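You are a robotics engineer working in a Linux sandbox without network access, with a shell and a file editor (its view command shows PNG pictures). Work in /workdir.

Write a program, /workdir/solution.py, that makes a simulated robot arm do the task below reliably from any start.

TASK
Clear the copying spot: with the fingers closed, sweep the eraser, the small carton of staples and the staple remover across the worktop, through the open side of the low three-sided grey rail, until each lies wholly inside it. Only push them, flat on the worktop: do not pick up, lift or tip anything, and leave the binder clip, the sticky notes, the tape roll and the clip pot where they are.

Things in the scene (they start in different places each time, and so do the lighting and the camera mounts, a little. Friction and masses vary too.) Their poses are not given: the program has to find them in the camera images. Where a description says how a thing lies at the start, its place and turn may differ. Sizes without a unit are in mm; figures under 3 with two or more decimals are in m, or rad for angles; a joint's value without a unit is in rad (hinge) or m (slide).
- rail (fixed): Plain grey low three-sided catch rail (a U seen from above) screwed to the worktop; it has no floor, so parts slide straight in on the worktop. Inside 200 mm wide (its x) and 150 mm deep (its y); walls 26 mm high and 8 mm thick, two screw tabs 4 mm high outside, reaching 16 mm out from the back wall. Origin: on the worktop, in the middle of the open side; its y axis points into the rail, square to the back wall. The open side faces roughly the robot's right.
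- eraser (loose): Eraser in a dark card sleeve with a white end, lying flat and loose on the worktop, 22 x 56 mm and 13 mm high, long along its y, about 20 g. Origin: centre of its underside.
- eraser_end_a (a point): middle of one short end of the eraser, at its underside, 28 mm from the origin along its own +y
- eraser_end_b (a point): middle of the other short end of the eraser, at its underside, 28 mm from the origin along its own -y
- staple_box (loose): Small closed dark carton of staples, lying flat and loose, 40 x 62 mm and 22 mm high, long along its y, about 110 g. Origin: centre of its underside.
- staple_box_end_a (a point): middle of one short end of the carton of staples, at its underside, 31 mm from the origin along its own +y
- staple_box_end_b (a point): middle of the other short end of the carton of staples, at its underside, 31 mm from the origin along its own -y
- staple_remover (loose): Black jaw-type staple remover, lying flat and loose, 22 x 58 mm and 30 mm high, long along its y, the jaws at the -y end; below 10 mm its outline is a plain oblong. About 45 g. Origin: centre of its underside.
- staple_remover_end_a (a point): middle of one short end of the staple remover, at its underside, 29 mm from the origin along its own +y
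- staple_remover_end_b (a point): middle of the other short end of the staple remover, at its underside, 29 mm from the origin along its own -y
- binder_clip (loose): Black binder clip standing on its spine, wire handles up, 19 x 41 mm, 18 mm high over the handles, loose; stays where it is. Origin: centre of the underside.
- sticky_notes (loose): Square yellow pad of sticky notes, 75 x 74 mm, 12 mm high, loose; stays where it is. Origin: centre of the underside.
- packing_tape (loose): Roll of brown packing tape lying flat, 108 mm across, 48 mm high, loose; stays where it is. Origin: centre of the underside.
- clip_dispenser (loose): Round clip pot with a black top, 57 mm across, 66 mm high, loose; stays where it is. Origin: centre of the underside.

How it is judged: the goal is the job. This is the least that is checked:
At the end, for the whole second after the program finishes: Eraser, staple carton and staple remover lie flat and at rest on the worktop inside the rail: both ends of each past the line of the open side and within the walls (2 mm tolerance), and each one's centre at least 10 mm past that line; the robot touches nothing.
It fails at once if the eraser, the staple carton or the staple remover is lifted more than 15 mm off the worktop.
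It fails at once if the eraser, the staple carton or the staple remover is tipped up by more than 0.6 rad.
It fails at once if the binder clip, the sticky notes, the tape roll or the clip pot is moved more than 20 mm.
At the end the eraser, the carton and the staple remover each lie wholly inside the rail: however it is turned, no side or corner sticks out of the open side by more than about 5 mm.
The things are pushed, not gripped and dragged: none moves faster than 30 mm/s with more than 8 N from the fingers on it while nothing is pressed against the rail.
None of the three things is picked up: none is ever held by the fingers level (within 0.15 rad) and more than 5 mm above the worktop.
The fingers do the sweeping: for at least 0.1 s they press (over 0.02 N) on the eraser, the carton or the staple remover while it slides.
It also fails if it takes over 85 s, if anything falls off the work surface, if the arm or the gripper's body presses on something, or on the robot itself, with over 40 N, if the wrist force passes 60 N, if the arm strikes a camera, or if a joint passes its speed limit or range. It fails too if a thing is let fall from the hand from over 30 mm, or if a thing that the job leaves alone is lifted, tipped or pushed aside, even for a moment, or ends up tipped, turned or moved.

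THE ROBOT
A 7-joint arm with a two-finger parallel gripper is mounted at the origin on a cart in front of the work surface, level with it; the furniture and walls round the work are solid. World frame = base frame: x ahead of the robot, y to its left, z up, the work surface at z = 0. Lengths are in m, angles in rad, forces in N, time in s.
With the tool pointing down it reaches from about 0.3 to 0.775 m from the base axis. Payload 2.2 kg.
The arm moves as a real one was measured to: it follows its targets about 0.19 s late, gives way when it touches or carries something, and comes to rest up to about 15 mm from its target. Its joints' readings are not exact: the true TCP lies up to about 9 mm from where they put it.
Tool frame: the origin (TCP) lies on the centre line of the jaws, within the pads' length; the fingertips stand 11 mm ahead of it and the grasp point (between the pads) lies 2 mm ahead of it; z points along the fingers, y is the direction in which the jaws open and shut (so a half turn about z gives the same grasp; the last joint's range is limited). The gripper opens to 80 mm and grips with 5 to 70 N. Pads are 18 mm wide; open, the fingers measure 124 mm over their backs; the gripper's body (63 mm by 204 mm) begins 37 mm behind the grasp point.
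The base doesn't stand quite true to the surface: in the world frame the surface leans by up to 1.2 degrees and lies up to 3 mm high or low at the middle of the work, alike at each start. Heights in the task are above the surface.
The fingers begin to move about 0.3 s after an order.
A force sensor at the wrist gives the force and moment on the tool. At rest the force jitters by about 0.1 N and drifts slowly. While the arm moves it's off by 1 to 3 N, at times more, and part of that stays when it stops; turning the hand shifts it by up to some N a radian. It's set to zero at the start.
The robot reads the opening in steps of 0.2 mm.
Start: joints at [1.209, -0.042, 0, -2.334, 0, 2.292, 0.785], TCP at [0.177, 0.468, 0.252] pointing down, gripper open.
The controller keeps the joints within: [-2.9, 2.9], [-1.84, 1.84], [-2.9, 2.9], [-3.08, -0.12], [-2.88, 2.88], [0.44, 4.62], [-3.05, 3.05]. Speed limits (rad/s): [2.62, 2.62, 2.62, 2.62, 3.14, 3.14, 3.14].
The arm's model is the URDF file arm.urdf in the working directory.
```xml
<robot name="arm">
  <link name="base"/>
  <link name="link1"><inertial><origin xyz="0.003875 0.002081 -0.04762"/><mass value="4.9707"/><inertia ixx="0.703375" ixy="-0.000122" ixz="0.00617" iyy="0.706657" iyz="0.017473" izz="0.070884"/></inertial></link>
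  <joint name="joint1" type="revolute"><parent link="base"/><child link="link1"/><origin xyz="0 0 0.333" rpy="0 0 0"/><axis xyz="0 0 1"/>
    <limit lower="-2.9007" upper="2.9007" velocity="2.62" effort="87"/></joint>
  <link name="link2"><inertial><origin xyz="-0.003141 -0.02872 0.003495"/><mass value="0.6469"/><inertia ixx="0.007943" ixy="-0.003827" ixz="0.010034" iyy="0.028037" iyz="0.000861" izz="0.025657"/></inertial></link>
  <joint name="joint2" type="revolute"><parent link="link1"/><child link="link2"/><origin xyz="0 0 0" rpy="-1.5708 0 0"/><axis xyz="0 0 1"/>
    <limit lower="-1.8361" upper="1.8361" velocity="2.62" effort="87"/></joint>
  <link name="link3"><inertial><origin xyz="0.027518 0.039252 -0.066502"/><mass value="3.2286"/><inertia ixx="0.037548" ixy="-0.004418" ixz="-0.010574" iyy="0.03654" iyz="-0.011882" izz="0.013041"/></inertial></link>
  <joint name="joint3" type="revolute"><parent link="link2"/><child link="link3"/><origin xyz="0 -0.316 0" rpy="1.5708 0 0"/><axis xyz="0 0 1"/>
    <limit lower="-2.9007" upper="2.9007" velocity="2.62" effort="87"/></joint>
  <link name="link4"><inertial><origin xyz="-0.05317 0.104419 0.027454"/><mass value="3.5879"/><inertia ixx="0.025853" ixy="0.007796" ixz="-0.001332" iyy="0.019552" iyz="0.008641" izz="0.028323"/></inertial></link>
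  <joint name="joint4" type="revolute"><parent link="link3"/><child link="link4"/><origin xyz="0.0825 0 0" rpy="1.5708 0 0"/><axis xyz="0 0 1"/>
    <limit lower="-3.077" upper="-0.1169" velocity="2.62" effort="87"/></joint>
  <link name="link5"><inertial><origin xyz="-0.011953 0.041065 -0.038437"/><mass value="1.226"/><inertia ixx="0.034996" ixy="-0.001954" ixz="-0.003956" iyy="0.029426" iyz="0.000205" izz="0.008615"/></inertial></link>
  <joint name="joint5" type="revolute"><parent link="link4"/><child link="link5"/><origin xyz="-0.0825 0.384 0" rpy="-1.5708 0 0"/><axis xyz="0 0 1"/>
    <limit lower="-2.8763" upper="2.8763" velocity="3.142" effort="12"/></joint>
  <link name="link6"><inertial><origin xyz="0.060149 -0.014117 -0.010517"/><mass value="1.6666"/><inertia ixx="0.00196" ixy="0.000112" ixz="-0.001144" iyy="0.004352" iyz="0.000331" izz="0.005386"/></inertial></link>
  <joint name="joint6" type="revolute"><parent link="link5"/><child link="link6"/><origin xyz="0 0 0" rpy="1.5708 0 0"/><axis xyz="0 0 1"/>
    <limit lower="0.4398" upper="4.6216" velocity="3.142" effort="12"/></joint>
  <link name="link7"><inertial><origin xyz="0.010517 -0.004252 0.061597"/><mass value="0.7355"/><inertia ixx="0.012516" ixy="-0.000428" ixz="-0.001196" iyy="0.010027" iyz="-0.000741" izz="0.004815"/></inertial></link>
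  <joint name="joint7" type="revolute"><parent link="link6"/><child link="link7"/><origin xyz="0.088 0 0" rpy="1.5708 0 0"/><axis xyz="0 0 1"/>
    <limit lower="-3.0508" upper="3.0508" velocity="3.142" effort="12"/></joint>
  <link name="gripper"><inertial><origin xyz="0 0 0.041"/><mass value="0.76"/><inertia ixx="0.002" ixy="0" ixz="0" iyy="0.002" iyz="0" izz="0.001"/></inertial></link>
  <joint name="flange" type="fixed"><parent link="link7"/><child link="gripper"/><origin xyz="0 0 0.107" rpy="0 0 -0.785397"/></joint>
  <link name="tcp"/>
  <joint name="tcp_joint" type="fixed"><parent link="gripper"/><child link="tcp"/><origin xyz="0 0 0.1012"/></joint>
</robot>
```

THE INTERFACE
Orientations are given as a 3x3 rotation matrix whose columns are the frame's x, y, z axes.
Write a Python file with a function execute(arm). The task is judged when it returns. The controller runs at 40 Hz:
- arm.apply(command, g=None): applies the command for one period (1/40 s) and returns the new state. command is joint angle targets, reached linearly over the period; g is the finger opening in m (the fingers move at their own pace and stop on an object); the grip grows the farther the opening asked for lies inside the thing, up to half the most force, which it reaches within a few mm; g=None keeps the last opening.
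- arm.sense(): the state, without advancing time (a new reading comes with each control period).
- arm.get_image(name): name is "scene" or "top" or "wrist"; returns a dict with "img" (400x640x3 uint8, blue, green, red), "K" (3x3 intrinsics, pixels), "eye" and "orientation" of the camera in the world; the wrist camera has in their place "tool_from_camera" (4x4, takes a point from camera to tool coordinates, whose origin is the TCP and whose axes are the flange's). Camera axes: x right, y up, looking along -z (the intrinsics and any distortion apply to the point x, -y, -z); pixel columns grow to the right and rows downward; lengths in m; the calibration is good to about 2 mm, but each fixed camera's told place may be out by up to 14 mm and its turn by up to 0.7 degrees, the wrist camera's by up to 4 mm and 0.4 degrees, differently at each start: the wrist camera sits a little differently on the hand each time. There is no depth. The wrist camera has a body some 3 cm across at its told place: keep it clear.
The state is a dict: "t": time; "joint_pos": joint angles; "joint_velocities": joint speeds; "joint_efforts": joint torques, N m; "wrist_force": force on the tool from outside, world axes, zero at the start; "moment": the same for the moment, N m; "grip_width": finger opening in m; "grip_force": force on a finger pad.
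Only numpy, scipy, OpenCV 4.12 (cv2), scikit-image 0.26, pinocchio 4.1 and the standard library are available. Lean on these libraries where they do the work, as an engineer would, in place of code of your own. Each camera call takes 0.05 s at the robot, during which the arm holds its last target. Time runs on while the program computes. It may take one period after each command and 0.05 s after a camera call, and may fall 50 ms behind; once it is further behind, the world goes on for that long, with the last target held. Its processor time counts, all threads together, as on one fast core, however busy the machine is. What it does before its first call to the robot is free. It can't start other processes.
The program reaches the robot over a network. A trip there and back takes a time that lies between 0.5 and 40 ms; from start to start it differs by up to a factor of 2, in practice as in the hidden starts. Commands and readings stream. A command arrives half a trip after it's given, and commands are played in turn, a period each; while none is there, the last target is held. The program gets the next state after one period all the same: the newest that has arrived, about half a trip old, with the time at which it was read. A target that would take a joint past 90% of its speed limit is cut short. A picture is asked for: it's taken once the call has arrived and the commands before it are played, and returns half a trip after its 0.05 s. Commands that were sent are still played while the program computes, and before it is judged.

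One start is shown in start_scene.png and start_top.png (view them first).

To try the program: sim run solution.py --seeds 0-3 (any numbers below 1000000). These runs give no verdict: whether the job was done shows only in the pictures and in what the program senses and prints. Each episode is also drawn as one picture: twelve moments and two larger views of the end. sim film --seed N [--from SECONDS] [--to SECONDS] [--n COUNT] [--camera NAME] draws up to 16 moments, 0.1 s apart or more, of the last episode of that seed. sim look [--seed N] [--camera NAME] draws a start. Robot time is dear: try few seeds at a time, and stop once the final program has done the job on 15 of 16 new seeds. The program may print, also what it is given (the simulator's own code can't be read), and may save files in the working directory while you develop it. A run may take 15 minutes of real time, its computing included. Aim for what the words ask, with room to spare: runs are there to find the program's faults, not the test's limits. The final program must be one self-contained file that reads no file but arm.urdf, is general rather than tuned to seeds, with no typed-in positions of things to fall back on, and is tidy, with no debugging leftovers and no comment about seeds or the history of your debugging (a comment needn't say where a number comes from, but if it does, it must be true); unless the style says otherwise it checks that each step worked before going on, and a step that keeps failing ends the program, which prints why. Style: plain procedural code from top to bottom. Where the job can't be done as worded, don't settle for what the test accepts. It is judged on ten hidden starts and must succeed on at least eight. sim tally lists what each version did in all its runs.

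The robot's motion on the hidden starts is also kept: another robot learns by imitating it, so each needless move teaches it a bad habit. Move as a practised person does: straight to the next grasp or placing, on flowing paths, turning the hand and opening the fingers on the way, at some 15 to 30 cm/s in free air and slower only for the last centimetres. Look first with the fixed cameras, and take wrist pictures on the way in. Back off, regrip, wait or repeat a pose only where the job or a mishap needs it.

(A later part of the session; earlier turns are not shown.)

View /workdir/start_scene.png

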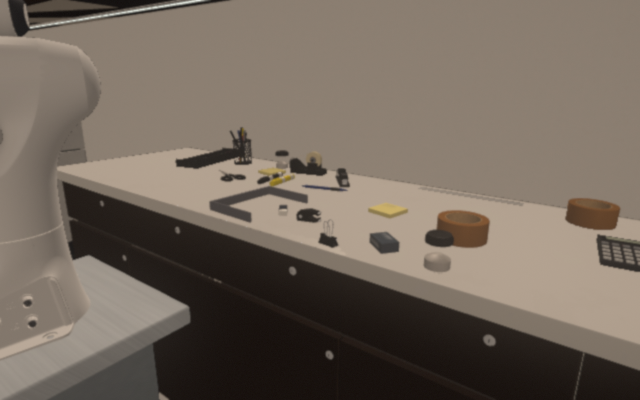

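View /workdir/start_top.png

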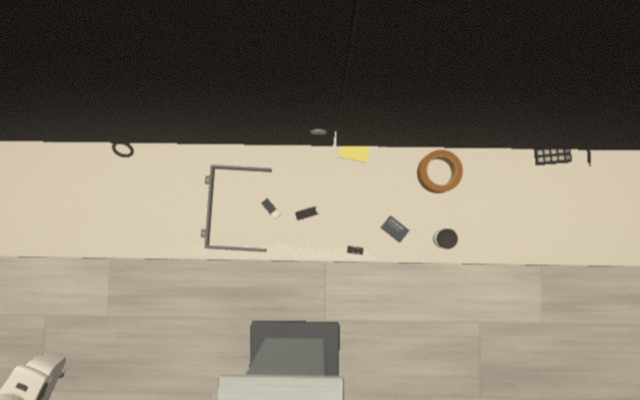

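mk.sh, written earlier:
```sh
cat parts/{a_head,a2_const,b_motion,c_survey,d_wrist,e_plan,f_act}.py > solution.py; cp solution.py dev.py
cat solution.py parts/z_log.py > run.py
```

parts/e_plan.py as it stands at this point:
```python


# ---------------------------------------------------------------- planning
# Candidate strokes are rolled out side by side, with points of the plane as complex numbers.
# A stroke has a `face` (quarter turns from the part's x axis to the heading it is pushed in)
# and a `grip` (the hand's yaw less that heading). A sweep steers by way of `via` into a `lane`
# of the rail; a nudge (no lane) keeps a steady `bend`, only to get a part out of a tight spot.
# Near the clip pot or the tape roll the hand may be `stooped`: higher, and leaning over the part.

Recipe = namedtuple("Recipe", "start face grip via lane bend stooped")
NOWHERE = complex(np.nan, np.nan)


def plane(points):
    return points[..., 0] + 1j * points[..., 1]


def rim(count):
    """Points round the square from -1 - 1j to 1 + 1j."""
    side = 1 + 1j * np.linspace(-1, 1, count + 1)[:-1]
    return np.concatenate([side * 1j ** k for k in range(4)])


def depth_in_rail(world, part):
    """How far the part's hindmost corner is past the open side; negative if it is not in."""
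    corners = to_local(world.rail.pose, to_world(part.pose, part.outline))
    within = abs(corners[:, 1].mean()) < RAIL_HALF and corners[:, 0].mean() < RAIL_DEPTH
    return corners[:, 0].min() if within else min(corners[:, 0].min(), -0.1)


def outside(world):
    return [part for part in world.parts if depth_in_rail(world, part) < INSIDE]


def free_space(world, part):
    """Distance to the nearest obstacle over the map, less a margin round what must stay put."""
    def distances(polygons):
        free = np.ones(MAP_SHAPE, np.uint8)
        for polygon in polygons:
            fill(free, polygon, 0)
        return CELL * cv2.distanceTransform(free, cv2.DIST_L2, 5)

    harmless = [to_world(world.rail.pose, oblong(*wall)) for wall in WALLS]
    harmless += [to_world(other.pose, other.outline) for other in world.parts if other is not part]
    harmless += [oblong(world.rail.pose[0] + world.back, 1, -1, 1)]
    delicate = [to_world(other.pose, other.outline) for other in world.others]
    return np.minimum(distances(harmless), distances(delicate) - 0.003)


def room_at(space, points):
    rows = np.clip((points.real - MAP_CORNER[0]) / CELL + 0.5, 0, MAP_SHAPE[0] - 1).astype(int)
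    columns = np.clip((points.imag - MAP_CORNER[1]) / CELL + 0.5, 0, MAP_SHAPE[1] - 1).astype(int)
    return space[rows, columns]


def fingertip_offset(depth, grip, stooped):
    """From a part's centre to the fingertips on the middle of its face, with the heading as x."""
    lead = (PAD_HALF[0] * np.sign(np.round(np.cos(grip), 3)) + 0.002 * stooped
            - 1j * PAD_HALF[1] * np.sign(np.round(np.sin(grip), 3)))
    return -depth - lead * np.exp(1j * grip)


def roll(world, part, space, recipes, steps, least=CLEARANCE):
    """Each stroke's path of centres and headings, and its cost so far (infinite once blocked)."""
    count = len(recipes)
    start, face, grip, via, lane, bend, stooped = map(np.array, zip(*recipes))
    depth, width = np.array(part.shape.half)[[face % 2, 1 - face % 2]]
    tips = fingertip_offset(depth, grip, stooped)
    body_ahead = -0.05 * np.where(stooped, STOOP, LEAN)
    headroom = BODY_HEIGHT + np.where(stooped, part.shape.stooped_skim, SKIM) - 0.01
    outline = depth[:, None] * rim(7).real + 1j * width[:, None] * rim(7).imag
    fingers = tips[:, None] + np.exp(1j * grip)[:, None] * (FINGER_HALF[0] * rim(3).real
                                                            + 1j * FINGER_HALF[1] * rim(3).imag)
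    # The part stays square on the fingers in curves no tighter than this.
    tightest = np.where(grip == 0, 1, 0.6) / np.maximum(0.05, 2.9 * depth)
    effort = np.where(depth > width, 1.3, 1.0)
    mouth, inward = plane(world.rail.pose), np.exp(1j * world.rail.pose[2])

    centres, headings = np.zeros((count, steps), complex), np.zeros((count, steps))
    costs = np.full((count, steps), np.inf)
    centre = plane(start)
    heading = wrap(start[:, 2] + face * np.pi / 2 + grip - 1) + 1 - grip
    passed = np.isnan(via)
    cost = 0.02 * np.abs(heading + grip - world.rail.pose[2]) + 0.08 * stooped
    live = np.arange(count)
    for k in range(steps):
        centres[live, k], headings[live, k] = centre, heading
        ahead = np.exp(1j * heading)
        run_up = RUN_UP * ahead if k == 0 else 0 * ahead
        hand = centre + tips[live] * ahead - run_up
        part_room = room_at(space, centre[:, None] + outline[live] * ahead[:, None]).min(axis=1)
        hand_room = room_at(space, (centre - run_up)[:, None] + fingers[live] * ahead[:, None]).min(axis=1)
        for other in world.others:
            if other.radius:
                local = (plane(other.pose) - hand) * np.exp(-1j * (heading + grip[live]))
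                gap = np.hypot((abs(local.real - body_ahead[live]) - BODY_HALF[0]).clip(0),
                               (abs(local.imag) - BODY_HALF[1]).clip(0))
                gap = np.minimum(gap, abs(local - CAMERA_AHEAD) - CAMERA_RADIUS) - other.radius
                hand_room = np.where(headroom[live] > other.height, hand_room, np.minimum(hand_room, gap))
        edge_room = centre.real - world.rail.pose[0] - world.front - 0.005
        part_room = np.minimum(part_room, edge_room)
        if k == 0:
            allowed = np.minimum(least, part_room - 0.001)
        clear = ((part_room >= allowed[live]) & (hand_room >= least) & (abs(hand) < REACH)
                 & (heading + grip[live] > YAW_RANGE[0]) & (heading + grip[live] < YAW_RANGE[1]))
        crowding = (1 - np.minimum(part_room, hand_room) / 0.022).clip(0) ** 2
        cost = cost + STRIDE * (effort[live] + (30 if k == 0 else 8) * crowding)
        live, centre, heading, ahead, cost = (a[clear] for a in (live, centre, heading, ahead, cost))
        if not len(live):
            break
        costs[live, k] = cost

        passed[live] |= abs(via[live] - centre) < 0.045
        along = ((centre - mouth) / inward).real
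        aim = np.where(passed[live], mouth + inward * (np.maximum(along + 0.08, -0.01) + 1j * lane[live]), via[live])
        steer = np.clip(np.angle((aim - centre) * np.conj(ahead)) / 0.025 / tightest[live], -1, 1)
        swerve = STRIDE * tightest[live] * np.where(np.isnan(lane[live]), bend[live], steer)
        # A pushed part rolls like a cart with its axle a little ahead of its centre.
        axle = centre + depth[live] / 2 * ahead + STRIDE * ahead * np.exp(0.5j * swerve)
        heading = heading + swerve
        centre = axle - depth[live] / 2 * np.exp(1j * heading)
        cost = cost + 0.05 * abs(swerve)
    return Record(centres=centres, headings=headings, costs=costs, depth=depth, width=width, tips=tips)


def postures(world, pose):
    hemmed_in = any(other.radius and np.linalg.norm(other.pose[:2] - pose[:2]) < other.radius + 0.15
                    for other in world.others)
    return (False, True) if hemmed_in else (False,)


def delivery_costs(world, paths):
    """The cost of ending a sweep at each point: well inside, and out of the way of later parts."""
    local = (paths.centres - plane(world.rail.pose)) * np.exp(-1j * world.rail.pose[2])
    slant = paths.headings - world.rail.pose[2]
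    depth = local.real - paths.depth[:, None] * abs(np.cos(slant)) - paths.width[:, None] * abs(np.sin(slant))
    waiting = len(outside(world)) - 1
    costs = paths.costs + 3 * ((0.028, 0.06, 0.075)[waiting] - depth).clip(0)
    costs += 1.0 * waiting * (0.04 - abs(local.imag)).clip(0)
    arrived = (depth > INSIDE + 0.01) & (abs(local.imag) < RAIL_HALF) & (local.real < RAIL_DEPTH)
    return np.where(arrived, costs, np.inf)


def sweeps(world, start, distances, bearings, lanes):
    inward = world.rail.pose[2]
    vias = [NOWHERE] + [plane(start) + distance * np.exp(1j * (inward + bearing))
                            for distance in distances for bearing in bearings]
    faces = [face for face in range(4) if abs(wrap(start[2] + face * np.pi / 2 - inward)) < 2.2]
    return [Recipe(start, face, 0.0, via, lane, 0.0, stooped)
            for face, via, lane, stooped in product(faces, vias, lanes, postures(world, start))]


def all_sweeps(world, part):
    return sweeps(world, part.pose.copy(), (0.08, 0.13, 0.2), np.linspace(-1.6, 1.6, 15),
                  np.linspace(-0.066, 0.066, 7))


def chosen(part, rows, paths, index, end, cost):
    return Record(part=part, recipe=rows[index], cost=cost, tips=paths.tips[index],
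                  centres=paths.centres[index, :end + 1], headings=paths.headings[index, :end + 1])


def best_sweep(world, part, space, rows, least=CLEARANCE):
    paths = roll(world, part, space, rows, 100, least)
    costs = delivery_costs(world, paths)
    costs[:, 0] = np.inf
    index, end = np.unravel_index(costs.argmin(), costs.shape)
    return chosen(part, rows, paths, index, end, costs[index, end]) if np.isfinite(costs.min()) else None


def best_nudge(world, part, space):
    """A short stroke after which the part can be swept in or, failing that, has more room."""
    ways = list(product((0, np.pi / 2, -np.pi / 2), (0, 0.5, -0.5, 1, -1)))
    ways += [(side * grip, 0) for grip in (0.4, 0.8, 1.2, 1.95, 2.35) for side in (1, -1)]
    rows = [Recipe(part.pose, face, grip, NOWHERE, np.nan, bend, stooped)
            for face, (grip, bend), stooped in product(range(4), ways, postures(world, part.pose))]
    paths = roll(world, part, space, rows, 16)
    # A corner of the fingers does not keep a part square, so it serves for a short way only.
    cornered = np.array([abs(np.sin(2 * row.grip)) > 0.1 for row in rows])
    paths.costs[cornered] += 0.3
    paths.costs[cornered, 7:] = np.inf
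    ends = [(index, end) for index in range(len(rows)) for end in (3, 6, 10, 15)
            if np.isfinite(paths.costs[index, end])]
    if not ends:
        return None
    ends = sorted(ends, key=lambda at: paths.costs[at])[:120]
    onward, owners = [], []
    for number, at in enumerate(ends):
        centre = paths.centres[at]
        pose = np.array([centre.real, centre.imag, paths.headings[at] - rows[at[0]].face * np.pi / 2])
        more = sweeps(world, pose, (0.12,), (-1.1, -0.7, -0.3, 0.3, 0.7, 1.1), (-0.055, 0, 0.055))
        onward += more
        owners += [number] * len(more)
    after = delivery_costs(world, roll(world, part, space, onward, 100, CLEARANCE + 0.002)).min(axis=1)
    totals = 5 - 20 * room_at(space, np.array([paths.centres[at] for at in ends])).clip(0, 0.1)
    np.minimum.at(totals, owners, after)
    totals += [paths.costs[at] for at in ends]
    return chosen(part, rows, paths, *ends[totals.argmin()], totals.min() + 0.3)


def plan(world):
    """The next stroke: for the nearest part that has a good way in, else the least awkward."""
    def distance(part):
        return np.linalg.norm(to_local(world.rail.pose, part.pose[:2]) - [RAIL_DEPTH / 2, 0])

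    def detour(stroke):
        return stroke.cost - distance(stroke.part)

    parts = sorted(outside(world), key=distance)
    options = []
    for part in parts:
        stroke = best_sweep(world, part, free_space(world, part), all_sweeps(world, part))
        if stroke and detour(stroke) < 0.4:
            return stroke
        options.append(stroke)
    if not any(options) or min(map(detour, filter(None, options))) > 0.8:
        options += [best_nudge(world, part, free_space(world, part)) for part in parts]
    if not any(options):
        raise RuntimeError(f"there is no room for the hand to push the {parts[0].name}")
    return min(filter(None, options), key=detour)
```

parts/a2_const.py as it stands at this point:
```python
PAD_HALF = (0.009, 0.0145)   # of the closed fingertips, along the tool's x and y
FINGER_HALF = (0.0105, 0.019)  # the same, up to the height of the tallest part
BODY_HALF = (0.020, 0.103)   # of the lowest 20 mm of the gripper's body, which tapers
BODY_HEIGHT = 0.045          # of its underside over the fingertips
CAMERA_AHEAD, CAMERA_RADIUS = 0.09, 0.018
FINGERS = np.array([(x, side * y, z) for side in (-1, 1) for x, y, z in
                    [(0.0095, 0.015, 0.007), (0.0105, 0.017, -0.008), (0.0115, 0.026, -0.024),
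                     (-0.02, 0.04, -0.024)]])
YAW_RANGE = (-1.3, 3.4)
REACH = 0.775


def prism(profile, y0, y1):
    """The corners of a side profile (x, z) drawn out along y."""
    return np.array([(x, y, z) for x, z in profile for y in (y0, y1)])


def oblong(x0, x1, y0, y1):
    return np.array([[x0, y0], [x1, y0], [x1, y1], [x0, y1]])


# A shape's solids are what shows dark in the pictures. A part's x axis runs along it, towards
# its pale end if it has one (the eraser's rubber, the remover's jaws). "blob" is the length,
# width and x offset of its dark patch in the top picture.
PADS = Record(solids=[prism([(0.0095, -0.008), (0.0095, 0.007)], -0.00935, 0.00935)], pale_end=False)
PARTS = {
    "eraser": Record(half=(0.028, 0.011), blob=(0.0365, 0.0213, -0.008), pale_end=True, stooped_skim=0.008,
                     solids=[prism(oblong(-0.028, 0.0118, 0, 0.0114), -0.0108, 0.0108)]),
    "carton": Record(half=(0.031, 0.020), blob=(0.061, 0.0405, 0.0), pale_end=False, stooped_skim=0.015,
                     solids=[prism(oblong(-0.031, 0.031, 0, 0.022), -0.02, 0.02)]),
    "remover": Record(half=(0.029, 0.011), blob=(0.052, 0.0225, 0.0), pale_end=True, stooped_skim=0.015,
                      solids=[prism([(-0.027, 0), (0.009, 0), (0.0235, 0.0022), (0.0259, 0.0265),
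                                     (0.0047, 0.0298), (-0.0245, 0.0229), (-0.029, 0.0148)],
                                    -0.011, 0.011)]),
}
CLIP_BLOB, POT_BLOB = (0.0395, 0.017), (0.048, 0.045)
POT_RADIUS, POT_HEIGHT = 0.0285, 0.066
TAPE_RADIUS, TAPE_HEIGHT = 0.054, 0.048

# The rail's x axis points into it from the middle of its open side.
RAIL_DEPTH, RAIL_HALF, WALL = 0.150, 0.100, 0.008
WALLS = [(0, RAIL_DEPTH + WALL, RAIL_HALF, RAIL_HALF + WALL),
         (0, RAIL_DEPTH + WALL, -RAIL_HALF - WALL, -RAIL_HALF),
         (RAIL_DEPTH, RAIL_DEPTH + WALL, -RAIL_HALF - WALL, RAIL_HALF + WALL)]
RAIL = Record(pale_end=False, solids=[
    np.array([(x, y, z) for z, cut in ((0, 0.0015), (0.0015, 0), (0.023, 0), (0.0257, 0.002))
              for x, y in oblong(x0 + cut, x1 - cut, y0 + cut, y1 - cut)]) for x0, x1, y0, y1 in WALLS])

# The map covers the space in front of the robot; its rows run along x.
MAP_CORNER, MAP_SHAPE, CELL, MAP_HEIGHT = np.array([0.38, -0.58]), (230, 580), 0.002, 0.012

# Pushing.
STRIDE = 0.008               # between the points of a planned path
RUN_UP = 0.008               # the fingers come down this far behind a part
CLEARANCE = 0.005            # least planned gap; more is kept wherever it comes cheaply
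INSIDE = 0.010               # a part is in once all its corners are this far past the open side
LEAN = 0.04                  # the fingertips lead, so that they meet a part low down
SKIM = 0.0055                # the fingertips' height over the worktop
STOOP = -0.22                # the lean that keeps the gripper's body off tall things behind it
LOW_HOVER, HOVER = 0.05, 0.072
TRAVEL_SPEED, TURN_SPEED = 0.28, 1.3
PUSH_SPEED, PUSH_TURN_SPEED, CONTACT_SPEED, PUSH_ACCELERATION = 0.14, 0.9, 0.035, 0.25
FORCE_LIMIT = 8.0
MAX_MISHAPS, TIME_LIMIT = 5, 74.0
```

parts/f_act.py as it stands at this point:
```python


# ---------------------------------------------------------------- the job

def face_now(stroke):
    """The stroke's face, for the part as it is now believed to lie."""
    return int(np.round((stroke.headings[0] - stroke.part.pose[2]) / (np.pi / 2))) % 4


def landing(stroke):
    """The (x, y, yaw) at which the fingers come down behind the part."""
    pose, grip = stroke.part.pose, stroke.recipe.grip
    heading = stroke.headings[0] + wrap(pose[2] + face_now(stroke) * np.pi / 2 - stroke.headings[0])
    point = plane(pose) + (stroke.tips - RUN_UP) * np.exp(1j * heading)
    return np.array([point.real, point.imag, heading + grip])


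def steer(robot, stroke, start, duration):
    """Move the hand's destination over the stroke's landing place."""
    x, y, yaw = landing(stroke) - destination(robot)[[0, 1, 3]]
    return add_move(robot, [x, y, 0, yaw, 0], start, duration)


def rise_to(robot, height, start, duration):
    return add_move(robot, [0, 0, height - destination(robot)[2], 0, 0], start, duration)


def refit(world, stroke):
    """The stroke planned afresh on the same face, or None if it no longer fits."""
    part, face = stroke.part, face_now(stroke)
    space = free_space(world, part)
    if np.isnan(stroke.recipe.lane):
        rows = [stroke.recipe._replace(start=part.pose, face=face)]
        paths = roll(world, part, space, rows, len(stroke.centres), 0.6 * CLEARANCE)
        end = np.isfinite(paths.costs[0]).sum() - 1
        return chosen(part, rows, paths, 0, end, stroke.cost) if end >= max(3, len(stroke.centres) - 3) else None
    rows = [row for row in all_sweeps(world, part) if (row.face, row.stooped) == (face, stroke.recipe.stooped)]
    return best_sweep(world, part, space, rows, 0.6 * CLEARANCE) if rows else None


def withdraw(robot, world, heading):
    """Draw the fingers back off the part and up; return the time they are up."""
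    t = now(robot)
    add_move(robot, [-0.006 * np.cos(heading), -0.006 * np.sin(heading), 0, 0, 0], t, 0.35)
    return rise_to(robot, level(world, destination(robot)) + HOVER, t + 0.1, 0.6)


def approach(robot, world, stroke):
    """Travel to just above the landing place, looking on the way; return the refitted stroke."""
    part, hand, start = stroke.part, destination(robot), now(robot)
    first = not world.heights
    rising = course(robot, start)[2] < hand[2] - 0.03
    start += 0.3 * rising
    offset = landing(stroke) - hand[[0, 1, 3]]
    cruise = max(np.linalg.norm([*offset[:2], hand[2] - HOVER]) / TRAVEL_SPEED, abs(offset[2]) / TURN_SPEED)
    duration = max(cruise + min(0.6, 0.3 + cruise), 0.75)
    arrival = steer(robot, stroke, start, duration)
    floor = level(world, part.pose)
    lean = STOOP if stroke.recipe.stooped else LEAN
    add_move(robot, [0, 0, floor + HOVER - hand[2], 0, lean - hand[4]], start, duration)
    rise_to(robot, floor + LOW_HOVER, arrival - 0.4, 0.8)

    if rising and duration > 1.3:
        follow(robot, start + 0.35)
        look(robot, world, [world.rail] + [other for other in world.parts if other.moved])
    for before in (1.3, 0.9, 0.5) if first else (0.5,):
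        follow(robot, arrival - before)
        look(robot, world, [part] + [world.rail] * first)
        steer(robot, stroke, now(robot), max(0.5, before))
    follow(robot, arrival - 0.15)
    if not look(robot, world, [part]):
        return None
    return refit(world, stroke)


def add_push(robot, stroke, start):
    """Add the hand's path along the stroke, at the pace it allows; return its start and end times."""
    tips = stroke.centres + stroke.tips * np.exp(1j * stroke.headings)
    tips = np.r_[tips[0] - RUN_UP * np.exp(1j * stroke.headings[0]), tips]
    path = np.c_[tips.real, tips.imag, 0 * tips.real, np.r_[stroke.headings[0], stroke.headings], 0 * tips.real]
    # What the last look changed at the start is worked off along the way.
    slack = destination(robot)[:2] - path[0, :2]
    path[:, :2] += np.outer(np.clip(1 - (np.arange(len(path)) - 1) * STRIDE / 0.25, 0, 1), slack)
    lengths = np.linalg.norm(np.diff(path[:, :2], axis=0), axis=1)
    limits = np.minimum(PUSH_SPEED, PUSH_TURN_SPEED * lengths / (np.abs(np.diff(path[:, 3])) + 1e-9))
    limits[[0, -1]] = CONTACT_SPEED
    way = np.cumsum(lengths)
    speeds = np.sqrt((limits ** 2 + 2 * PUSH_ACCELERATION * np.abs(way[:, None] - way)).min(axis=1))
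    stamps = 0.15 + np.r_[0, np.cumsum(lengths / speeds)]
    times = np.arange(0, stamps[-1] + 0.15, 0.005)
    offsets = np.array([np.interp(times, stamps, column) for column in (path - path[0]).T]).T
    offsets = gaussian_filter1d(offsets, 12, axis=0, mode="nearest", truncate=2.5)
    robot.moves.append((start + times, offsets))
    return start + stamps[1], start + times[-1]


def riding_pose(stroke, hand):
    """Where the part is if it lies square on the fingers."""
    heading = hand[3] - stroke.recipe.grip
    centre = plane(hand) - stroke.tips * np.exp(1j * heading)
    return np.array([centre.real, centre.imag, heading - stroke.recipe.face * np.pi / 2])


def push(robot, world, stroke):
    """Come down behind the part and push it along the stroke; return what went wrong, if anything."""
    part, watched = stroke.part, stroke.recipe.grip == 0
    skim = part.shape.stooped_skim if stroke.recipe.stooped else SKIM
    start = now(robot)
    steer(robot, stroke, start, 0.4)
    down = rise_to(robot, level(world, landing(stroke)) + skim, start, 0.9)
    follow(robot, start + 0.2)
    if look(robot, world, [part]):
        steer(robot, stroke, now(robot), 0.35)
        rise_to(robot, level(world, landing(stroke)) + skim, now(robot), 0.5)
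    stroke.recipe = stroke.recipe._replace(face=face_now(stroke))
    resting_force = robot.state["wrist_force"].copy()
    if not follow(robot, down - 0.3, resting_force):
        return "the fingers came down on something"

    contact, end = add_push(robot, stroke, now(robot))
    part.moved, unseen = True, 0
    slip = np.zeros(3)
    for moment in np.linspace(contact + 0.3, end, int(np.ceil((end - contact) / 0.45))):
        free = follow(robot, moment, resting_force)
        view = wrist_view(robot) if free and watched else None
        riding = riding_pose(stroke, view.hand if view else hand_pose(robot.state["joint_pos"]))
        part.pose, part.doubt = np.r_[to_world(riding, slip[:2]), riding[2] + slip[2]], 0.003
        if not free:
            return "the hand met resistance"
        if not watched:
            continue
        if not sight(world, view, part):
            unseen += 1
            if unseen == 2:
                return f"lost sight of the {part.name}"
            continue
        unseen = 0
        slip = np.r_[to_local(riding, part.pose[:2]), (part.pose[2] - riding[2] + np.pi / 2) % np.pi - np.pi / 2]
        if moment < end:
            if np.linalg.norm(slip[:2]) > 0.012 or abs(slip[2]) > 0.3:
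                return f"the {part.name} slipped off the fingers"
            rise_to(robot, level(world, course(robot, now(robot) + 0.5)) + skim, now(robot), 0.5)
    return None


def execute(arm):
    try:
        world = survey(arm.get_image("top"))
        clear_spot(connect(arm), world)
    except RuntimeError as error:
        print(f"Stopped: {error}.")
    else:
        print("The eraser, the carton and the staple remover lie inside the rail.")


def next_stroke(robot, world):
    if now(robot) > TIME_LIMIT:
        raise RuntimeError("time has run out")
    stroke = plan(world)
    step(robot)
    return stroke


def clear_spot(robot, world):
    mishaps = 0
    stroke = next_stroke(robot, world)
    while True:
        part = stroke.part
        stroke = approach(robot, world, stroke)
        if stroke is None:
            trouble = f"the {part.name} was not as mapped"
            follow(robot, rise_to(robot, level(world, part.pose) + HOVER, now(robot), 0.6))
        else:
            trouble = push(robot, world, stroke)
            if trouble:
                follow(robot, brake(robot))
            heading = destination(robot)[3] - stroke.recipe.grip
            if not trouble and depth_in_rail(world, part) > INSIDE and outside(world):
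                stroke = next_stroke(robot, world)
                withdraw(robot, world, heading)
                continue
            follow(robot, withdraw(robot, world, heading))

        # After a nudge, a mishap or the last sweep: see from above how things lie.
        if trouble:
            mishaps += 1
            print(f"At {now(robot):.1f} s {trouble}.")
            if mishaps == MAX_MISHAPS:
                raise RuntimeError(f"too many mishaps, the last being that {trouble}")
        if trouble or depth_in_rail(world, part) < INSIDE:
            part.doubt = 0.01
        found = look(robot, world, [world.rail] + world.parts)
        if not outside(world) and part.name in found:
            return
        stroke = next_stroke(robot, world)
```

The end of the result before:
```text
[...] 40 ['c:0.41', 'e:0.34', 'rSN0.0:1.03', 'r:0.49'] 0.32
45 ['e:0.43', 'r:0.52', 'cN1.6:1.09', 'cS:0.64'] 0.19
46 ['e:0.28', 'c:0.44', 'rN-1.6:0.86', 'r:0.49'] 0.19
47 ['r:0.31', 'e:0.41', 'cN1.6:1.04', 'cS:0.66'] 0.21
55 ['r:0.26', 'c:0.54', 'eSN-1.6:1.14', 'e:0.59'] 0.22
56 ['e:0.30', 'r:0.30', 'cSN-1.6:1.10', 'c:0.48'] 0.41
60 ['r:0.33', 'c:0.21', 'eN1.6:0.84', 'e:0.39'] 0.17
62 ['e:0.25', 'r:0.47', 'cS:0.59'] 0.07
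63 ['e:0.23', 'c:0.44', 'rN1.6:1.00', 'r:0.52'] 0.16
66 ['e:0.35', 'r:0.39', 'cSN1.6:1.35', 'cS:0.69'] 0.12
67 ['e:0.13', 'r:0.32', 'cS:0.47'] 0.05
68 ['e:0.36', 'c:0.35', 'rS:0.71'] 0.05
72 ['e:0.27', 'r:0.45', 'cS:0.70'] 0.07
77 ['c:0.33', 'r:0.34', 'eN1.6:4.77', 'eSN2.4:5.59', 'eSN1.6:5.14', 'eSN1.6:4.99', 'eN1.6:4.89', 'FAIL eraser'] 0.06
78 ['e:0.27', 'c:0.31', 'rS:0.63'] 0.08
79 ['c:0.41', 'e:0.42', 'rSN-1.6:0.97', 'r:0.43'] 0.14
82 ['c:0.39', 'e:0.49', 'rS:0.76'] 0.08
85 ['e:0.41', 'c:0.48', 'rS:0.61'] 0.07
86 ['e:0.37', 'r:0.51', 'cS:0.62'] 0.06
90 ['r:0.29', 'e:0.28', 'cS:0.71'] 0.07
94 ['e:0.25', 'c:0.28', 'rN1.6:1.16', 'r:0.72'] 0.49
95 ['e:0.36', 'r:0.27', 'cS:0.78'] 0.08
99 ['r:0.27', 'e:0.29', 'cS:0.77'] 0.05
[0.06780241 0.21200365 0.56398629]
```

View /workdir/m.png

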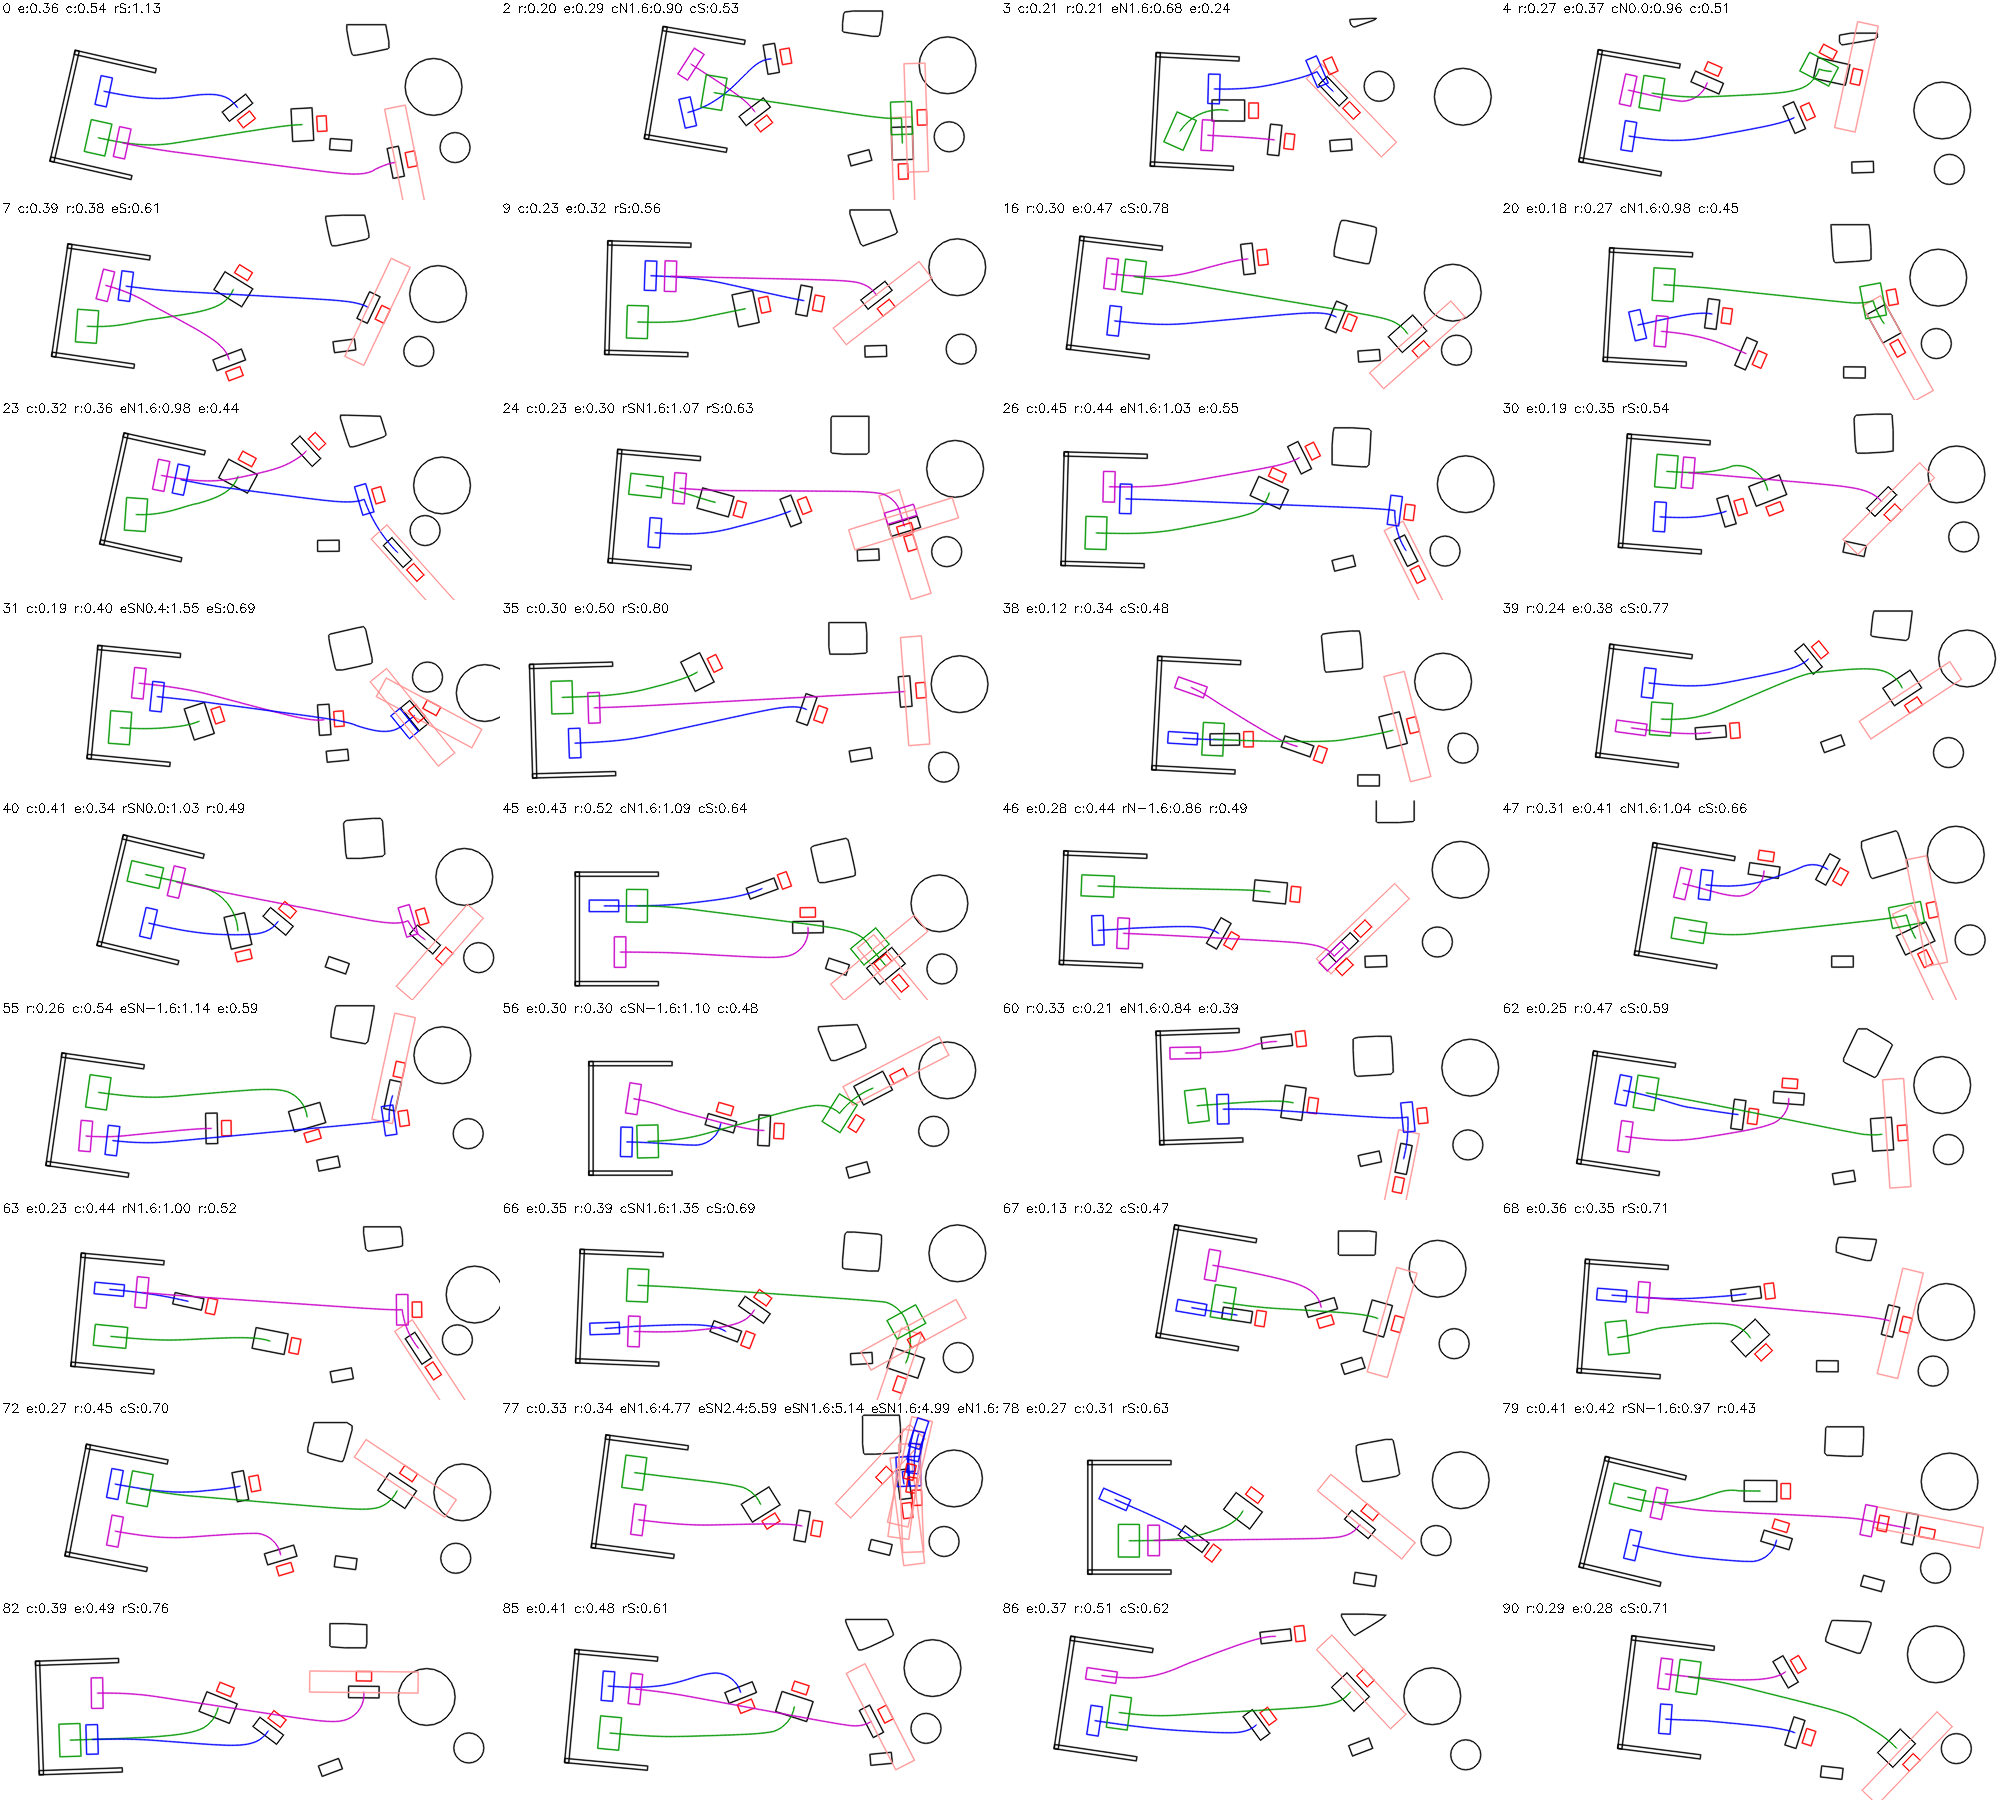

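```bash
cd /workdir; cat > ed.py <<'E'
def ed(f,*pairs):
    s=open(f).read()
    for a,b in pairs:
        assert a in s,(f,a); s=s.replace(a,b)
    open(f,'w').write(s)
E
python3 - <<'E'
from ed import ed
s=open('parts/e_plan.py').read()
s=s[:s.index('    parts = sorted(outside(world)')]+'''    parts = sorted(outside(world), key=distance)
    spaces = [free_space(world, part) for part in parts]
    for least in CLEARANCES:
        options = []
        for part, space in zip(parts, spaces):
            stroke = best_sweep(world, part, space, all_sweeps(world, part), least)
            if stroke and detour(stroke) < 0.4:
                return stroke
            options += [stroke] if stroke else []
        if not options or min(map(detour, options)) > 0.5:
            options += filter(None, (best_nudge(world, part, space, least) for part, space in zip(parts, spaces)))
        if options:
            return min(options, key=detour)
    raise RuntimeError(f"there is no room to push the {parts[0].name} without touching something else")
'''
open('parts/e_plan.py','w').write(s)
ed('parts/e_plan.py',("least=CLEARANCE","least"),("np.maximum(0.05, 2.9 * depth)","np.maximum(0.04, 2.5 * depth)"),("world.front - 0.005","world.front - 0.01"),
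("def best_nudge(world, part, space):","def best_nudge(world, part, space, least):"),("rows, 16)","rows, 16, least)"),("100, CLEARANCE + 0.002)","100, least + 0.002)"),
("can be swept in or, failing that, has more room.","can be swept in."),
("""    totals = 5 - 20 * room_at(space, np.array([paths.centres[at] for at in ends])).clip(0, 0.1)
""","""    totals = np.full(len(ends), np.inf)
"""),
("    return chosen(part, rows, paths, *ends[totals.argmin()], totals.min() + 0.3)","    if np.isinf(totals.min()):\n        return None\n    return chosen(part, rows, paths, *ends[totals.argmin()], totals.min() + 0.3)"),
("tips=paths.tips[index],","tips=paths.tips[index], least=paths.least,"),("tips=tips)","tips=tips,\n                  least=least)"))
ed('parts/a2_const.py',("CLEARANCE = 0.005            # least planned gap; more is kept wherever it comes cheaply","CLEARANCES = (0.005, 0.002)  # least planned gaps, tried in turn; more is kept where it comes cheaply"))
ed('parts/f_act.py',("0.6 * CLEARANCE","stroke.least - 0.002"),
("""        view = wrist_view(robot) if free and watched else None
""","""        view = wrist_view(robot) if free else None
"""),("""        if not watched:
            continue
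""",""),("if unseen == 2:","if unseen == 2 and in_front:"),("watched =","in_front ="))
E
bash mk.sh; OMP_NUM_THREADS=1 python3 t4.py | grep -E "N|FAIL|^\["; sim run run.py --seeds 2-3;  sim run run.py --seeds 23-23
```

```text
0 ['e:0.36', 'c:0.54', 'rN1.6:1.19', 'rS:0.64'] 0.56
2 ['r:0.20', 'e:0.28', 'cN1.6:0.91', 'cS:0.53'] 0.2
3 ['c:0.21', 'r:0.21', 'eN1.6:0.68', 'e:0.23'] 0.2
4 ['r:0.27', 'e:0.37', 'cN0.0:0.96', 'c:0.33'] 0.36
20 ['e:0.18', 'r:0.27', 'cN1.6:0.98', 'c:0.45'] 0.31
23 ['c:0.31', 'r:0.41', 'eN1.6:0.95', 'e:0.40'] 0.16
24 ['c:0.23', 'e:0.30', 'rSN1.6:1.07', 'rS:0.62'] 0.33
26 ['c:0.44', 'r:0.44', 'eN1.6:1.04', 'e:0.60'] 0.12
31 ['c:0.19', 'r:0.40', 'eSN0.4:1.54', 'eS:0.69'] 0.12
40 ['c:0.42', 'e:0.34', 'rSN0.0:1.05', 'r:0.50'] 0.34
45 ['e:0.43', 'r:0.50', 'cN1.6:1.09', 'cS:0.64'] 0.17
46 ['e:0.28', 'c:0.44', 'rN0.0:0.90', 'r:0.50'] 0.18
47 ['r:0.30', 'e:0.41', 'cN1.6:1.02', 'cS:0.59'] 0.17
55 ['r:0.26', 'c:0.53', 'eSN-1.6:1.11', 'e:0.57'] 0.28
56 ['e:0.30', 'r:0.30', 'cSN-1.6:1.09', 'c:0.46'] 0.35
60 ['r:0.33', 'c:0.21', 'eN1.6:0.85', 'e:0.39'] 0.16
63 ['e:0.23', 'c:0.44', 'rN1.6:1.02', 'r:0.59'] 0.15
66 ['e:0.35', 'r:0.38', 'cSN1.6:1.37', 'cS:0.67'] 0.2
77 ['c:0.33', 'r:0.34', 'FAIL remover'] 0.06
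79 ['c:0.41', 'e:0.41', 'rSN-1.6:0.96', 'r:0.43'] 0.13
94 ['e:0.25', 'c:0.28', 'rN1.6:1.08', 'r:0.63'] 0.15
[0.06433798 0.1987843  0.56277442]
seed 2: ran (23.4 s, 0.47 s of it while the program computed)
  peaks (forces smoothed over 0.04 s; joint_speed as a share of its limit): {'wrist_N': 2.08, 'joint_speed': 0.54}
  printed:
    The eraser, the carton and the staple remover lie inside the rail.
    log 3 [('remover', 1, '', 0.0, 0.2, 3.2), ('eraser', 3, '', 0.0, 0.28, 7.6), ('carton', 2, 'N', 1.6, 0.92, 13.4), ('carton', 3, 'S', 0.0, 0.51, 17.0)] depth [0.063, 0.02, 0.077]
seed 3: ran (21.62 s, 0.52 s of it while the program computed)
  peaks (forces smoothed over 0.04 s; joint_speed as a share of its limit): {'wrist_N': 1.98, 'joint_speed': 0.46}
  printed:
    The eraser, the carton and the staple remover lie inside the rail.
    log 2 [('carton', 2, '', 0.0, 0.22, 3.2), ('remover', 1, '', 0.0, 0.21, 8.2), ('eraser', 2, 'N', 1.6, 0.66, 12.8), ('eraser', 3, '', 0.0, 0.24, 16.5)] depth [0.029, 0.075, 0.038]
seed 2 drawn, picture: /workdir/pics/film_7_2.png
seed 3 drawn, picture: /workdir/pics/film_7_3.png
2 run
seed 23: ran (26.31 s, 0.33 s of it while the program computed)
  peaks (forces smoothed over 0.04 s; joint_speed as a share of its limit): {'wrist_N': 2.09, 'joint_speed': 0.39}
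  printed:
    The eraser, the carton and the staple remover lie inside the rail.
    log 4 [('carton', 1, '', 0.0, 0.31, 3.4), ('remover', 3, '', 0.0, 0.37, 9.0), ('eraser', 2, 'N', 1.6, 0.96, 15.7), ('eraser', 3, '', 0.0, 0.43, 19.9)] depth [0.026, 0.076, 0.065]
seed 23 drawn, picture: /workdir/pics/film_8_23.png
1 run
```

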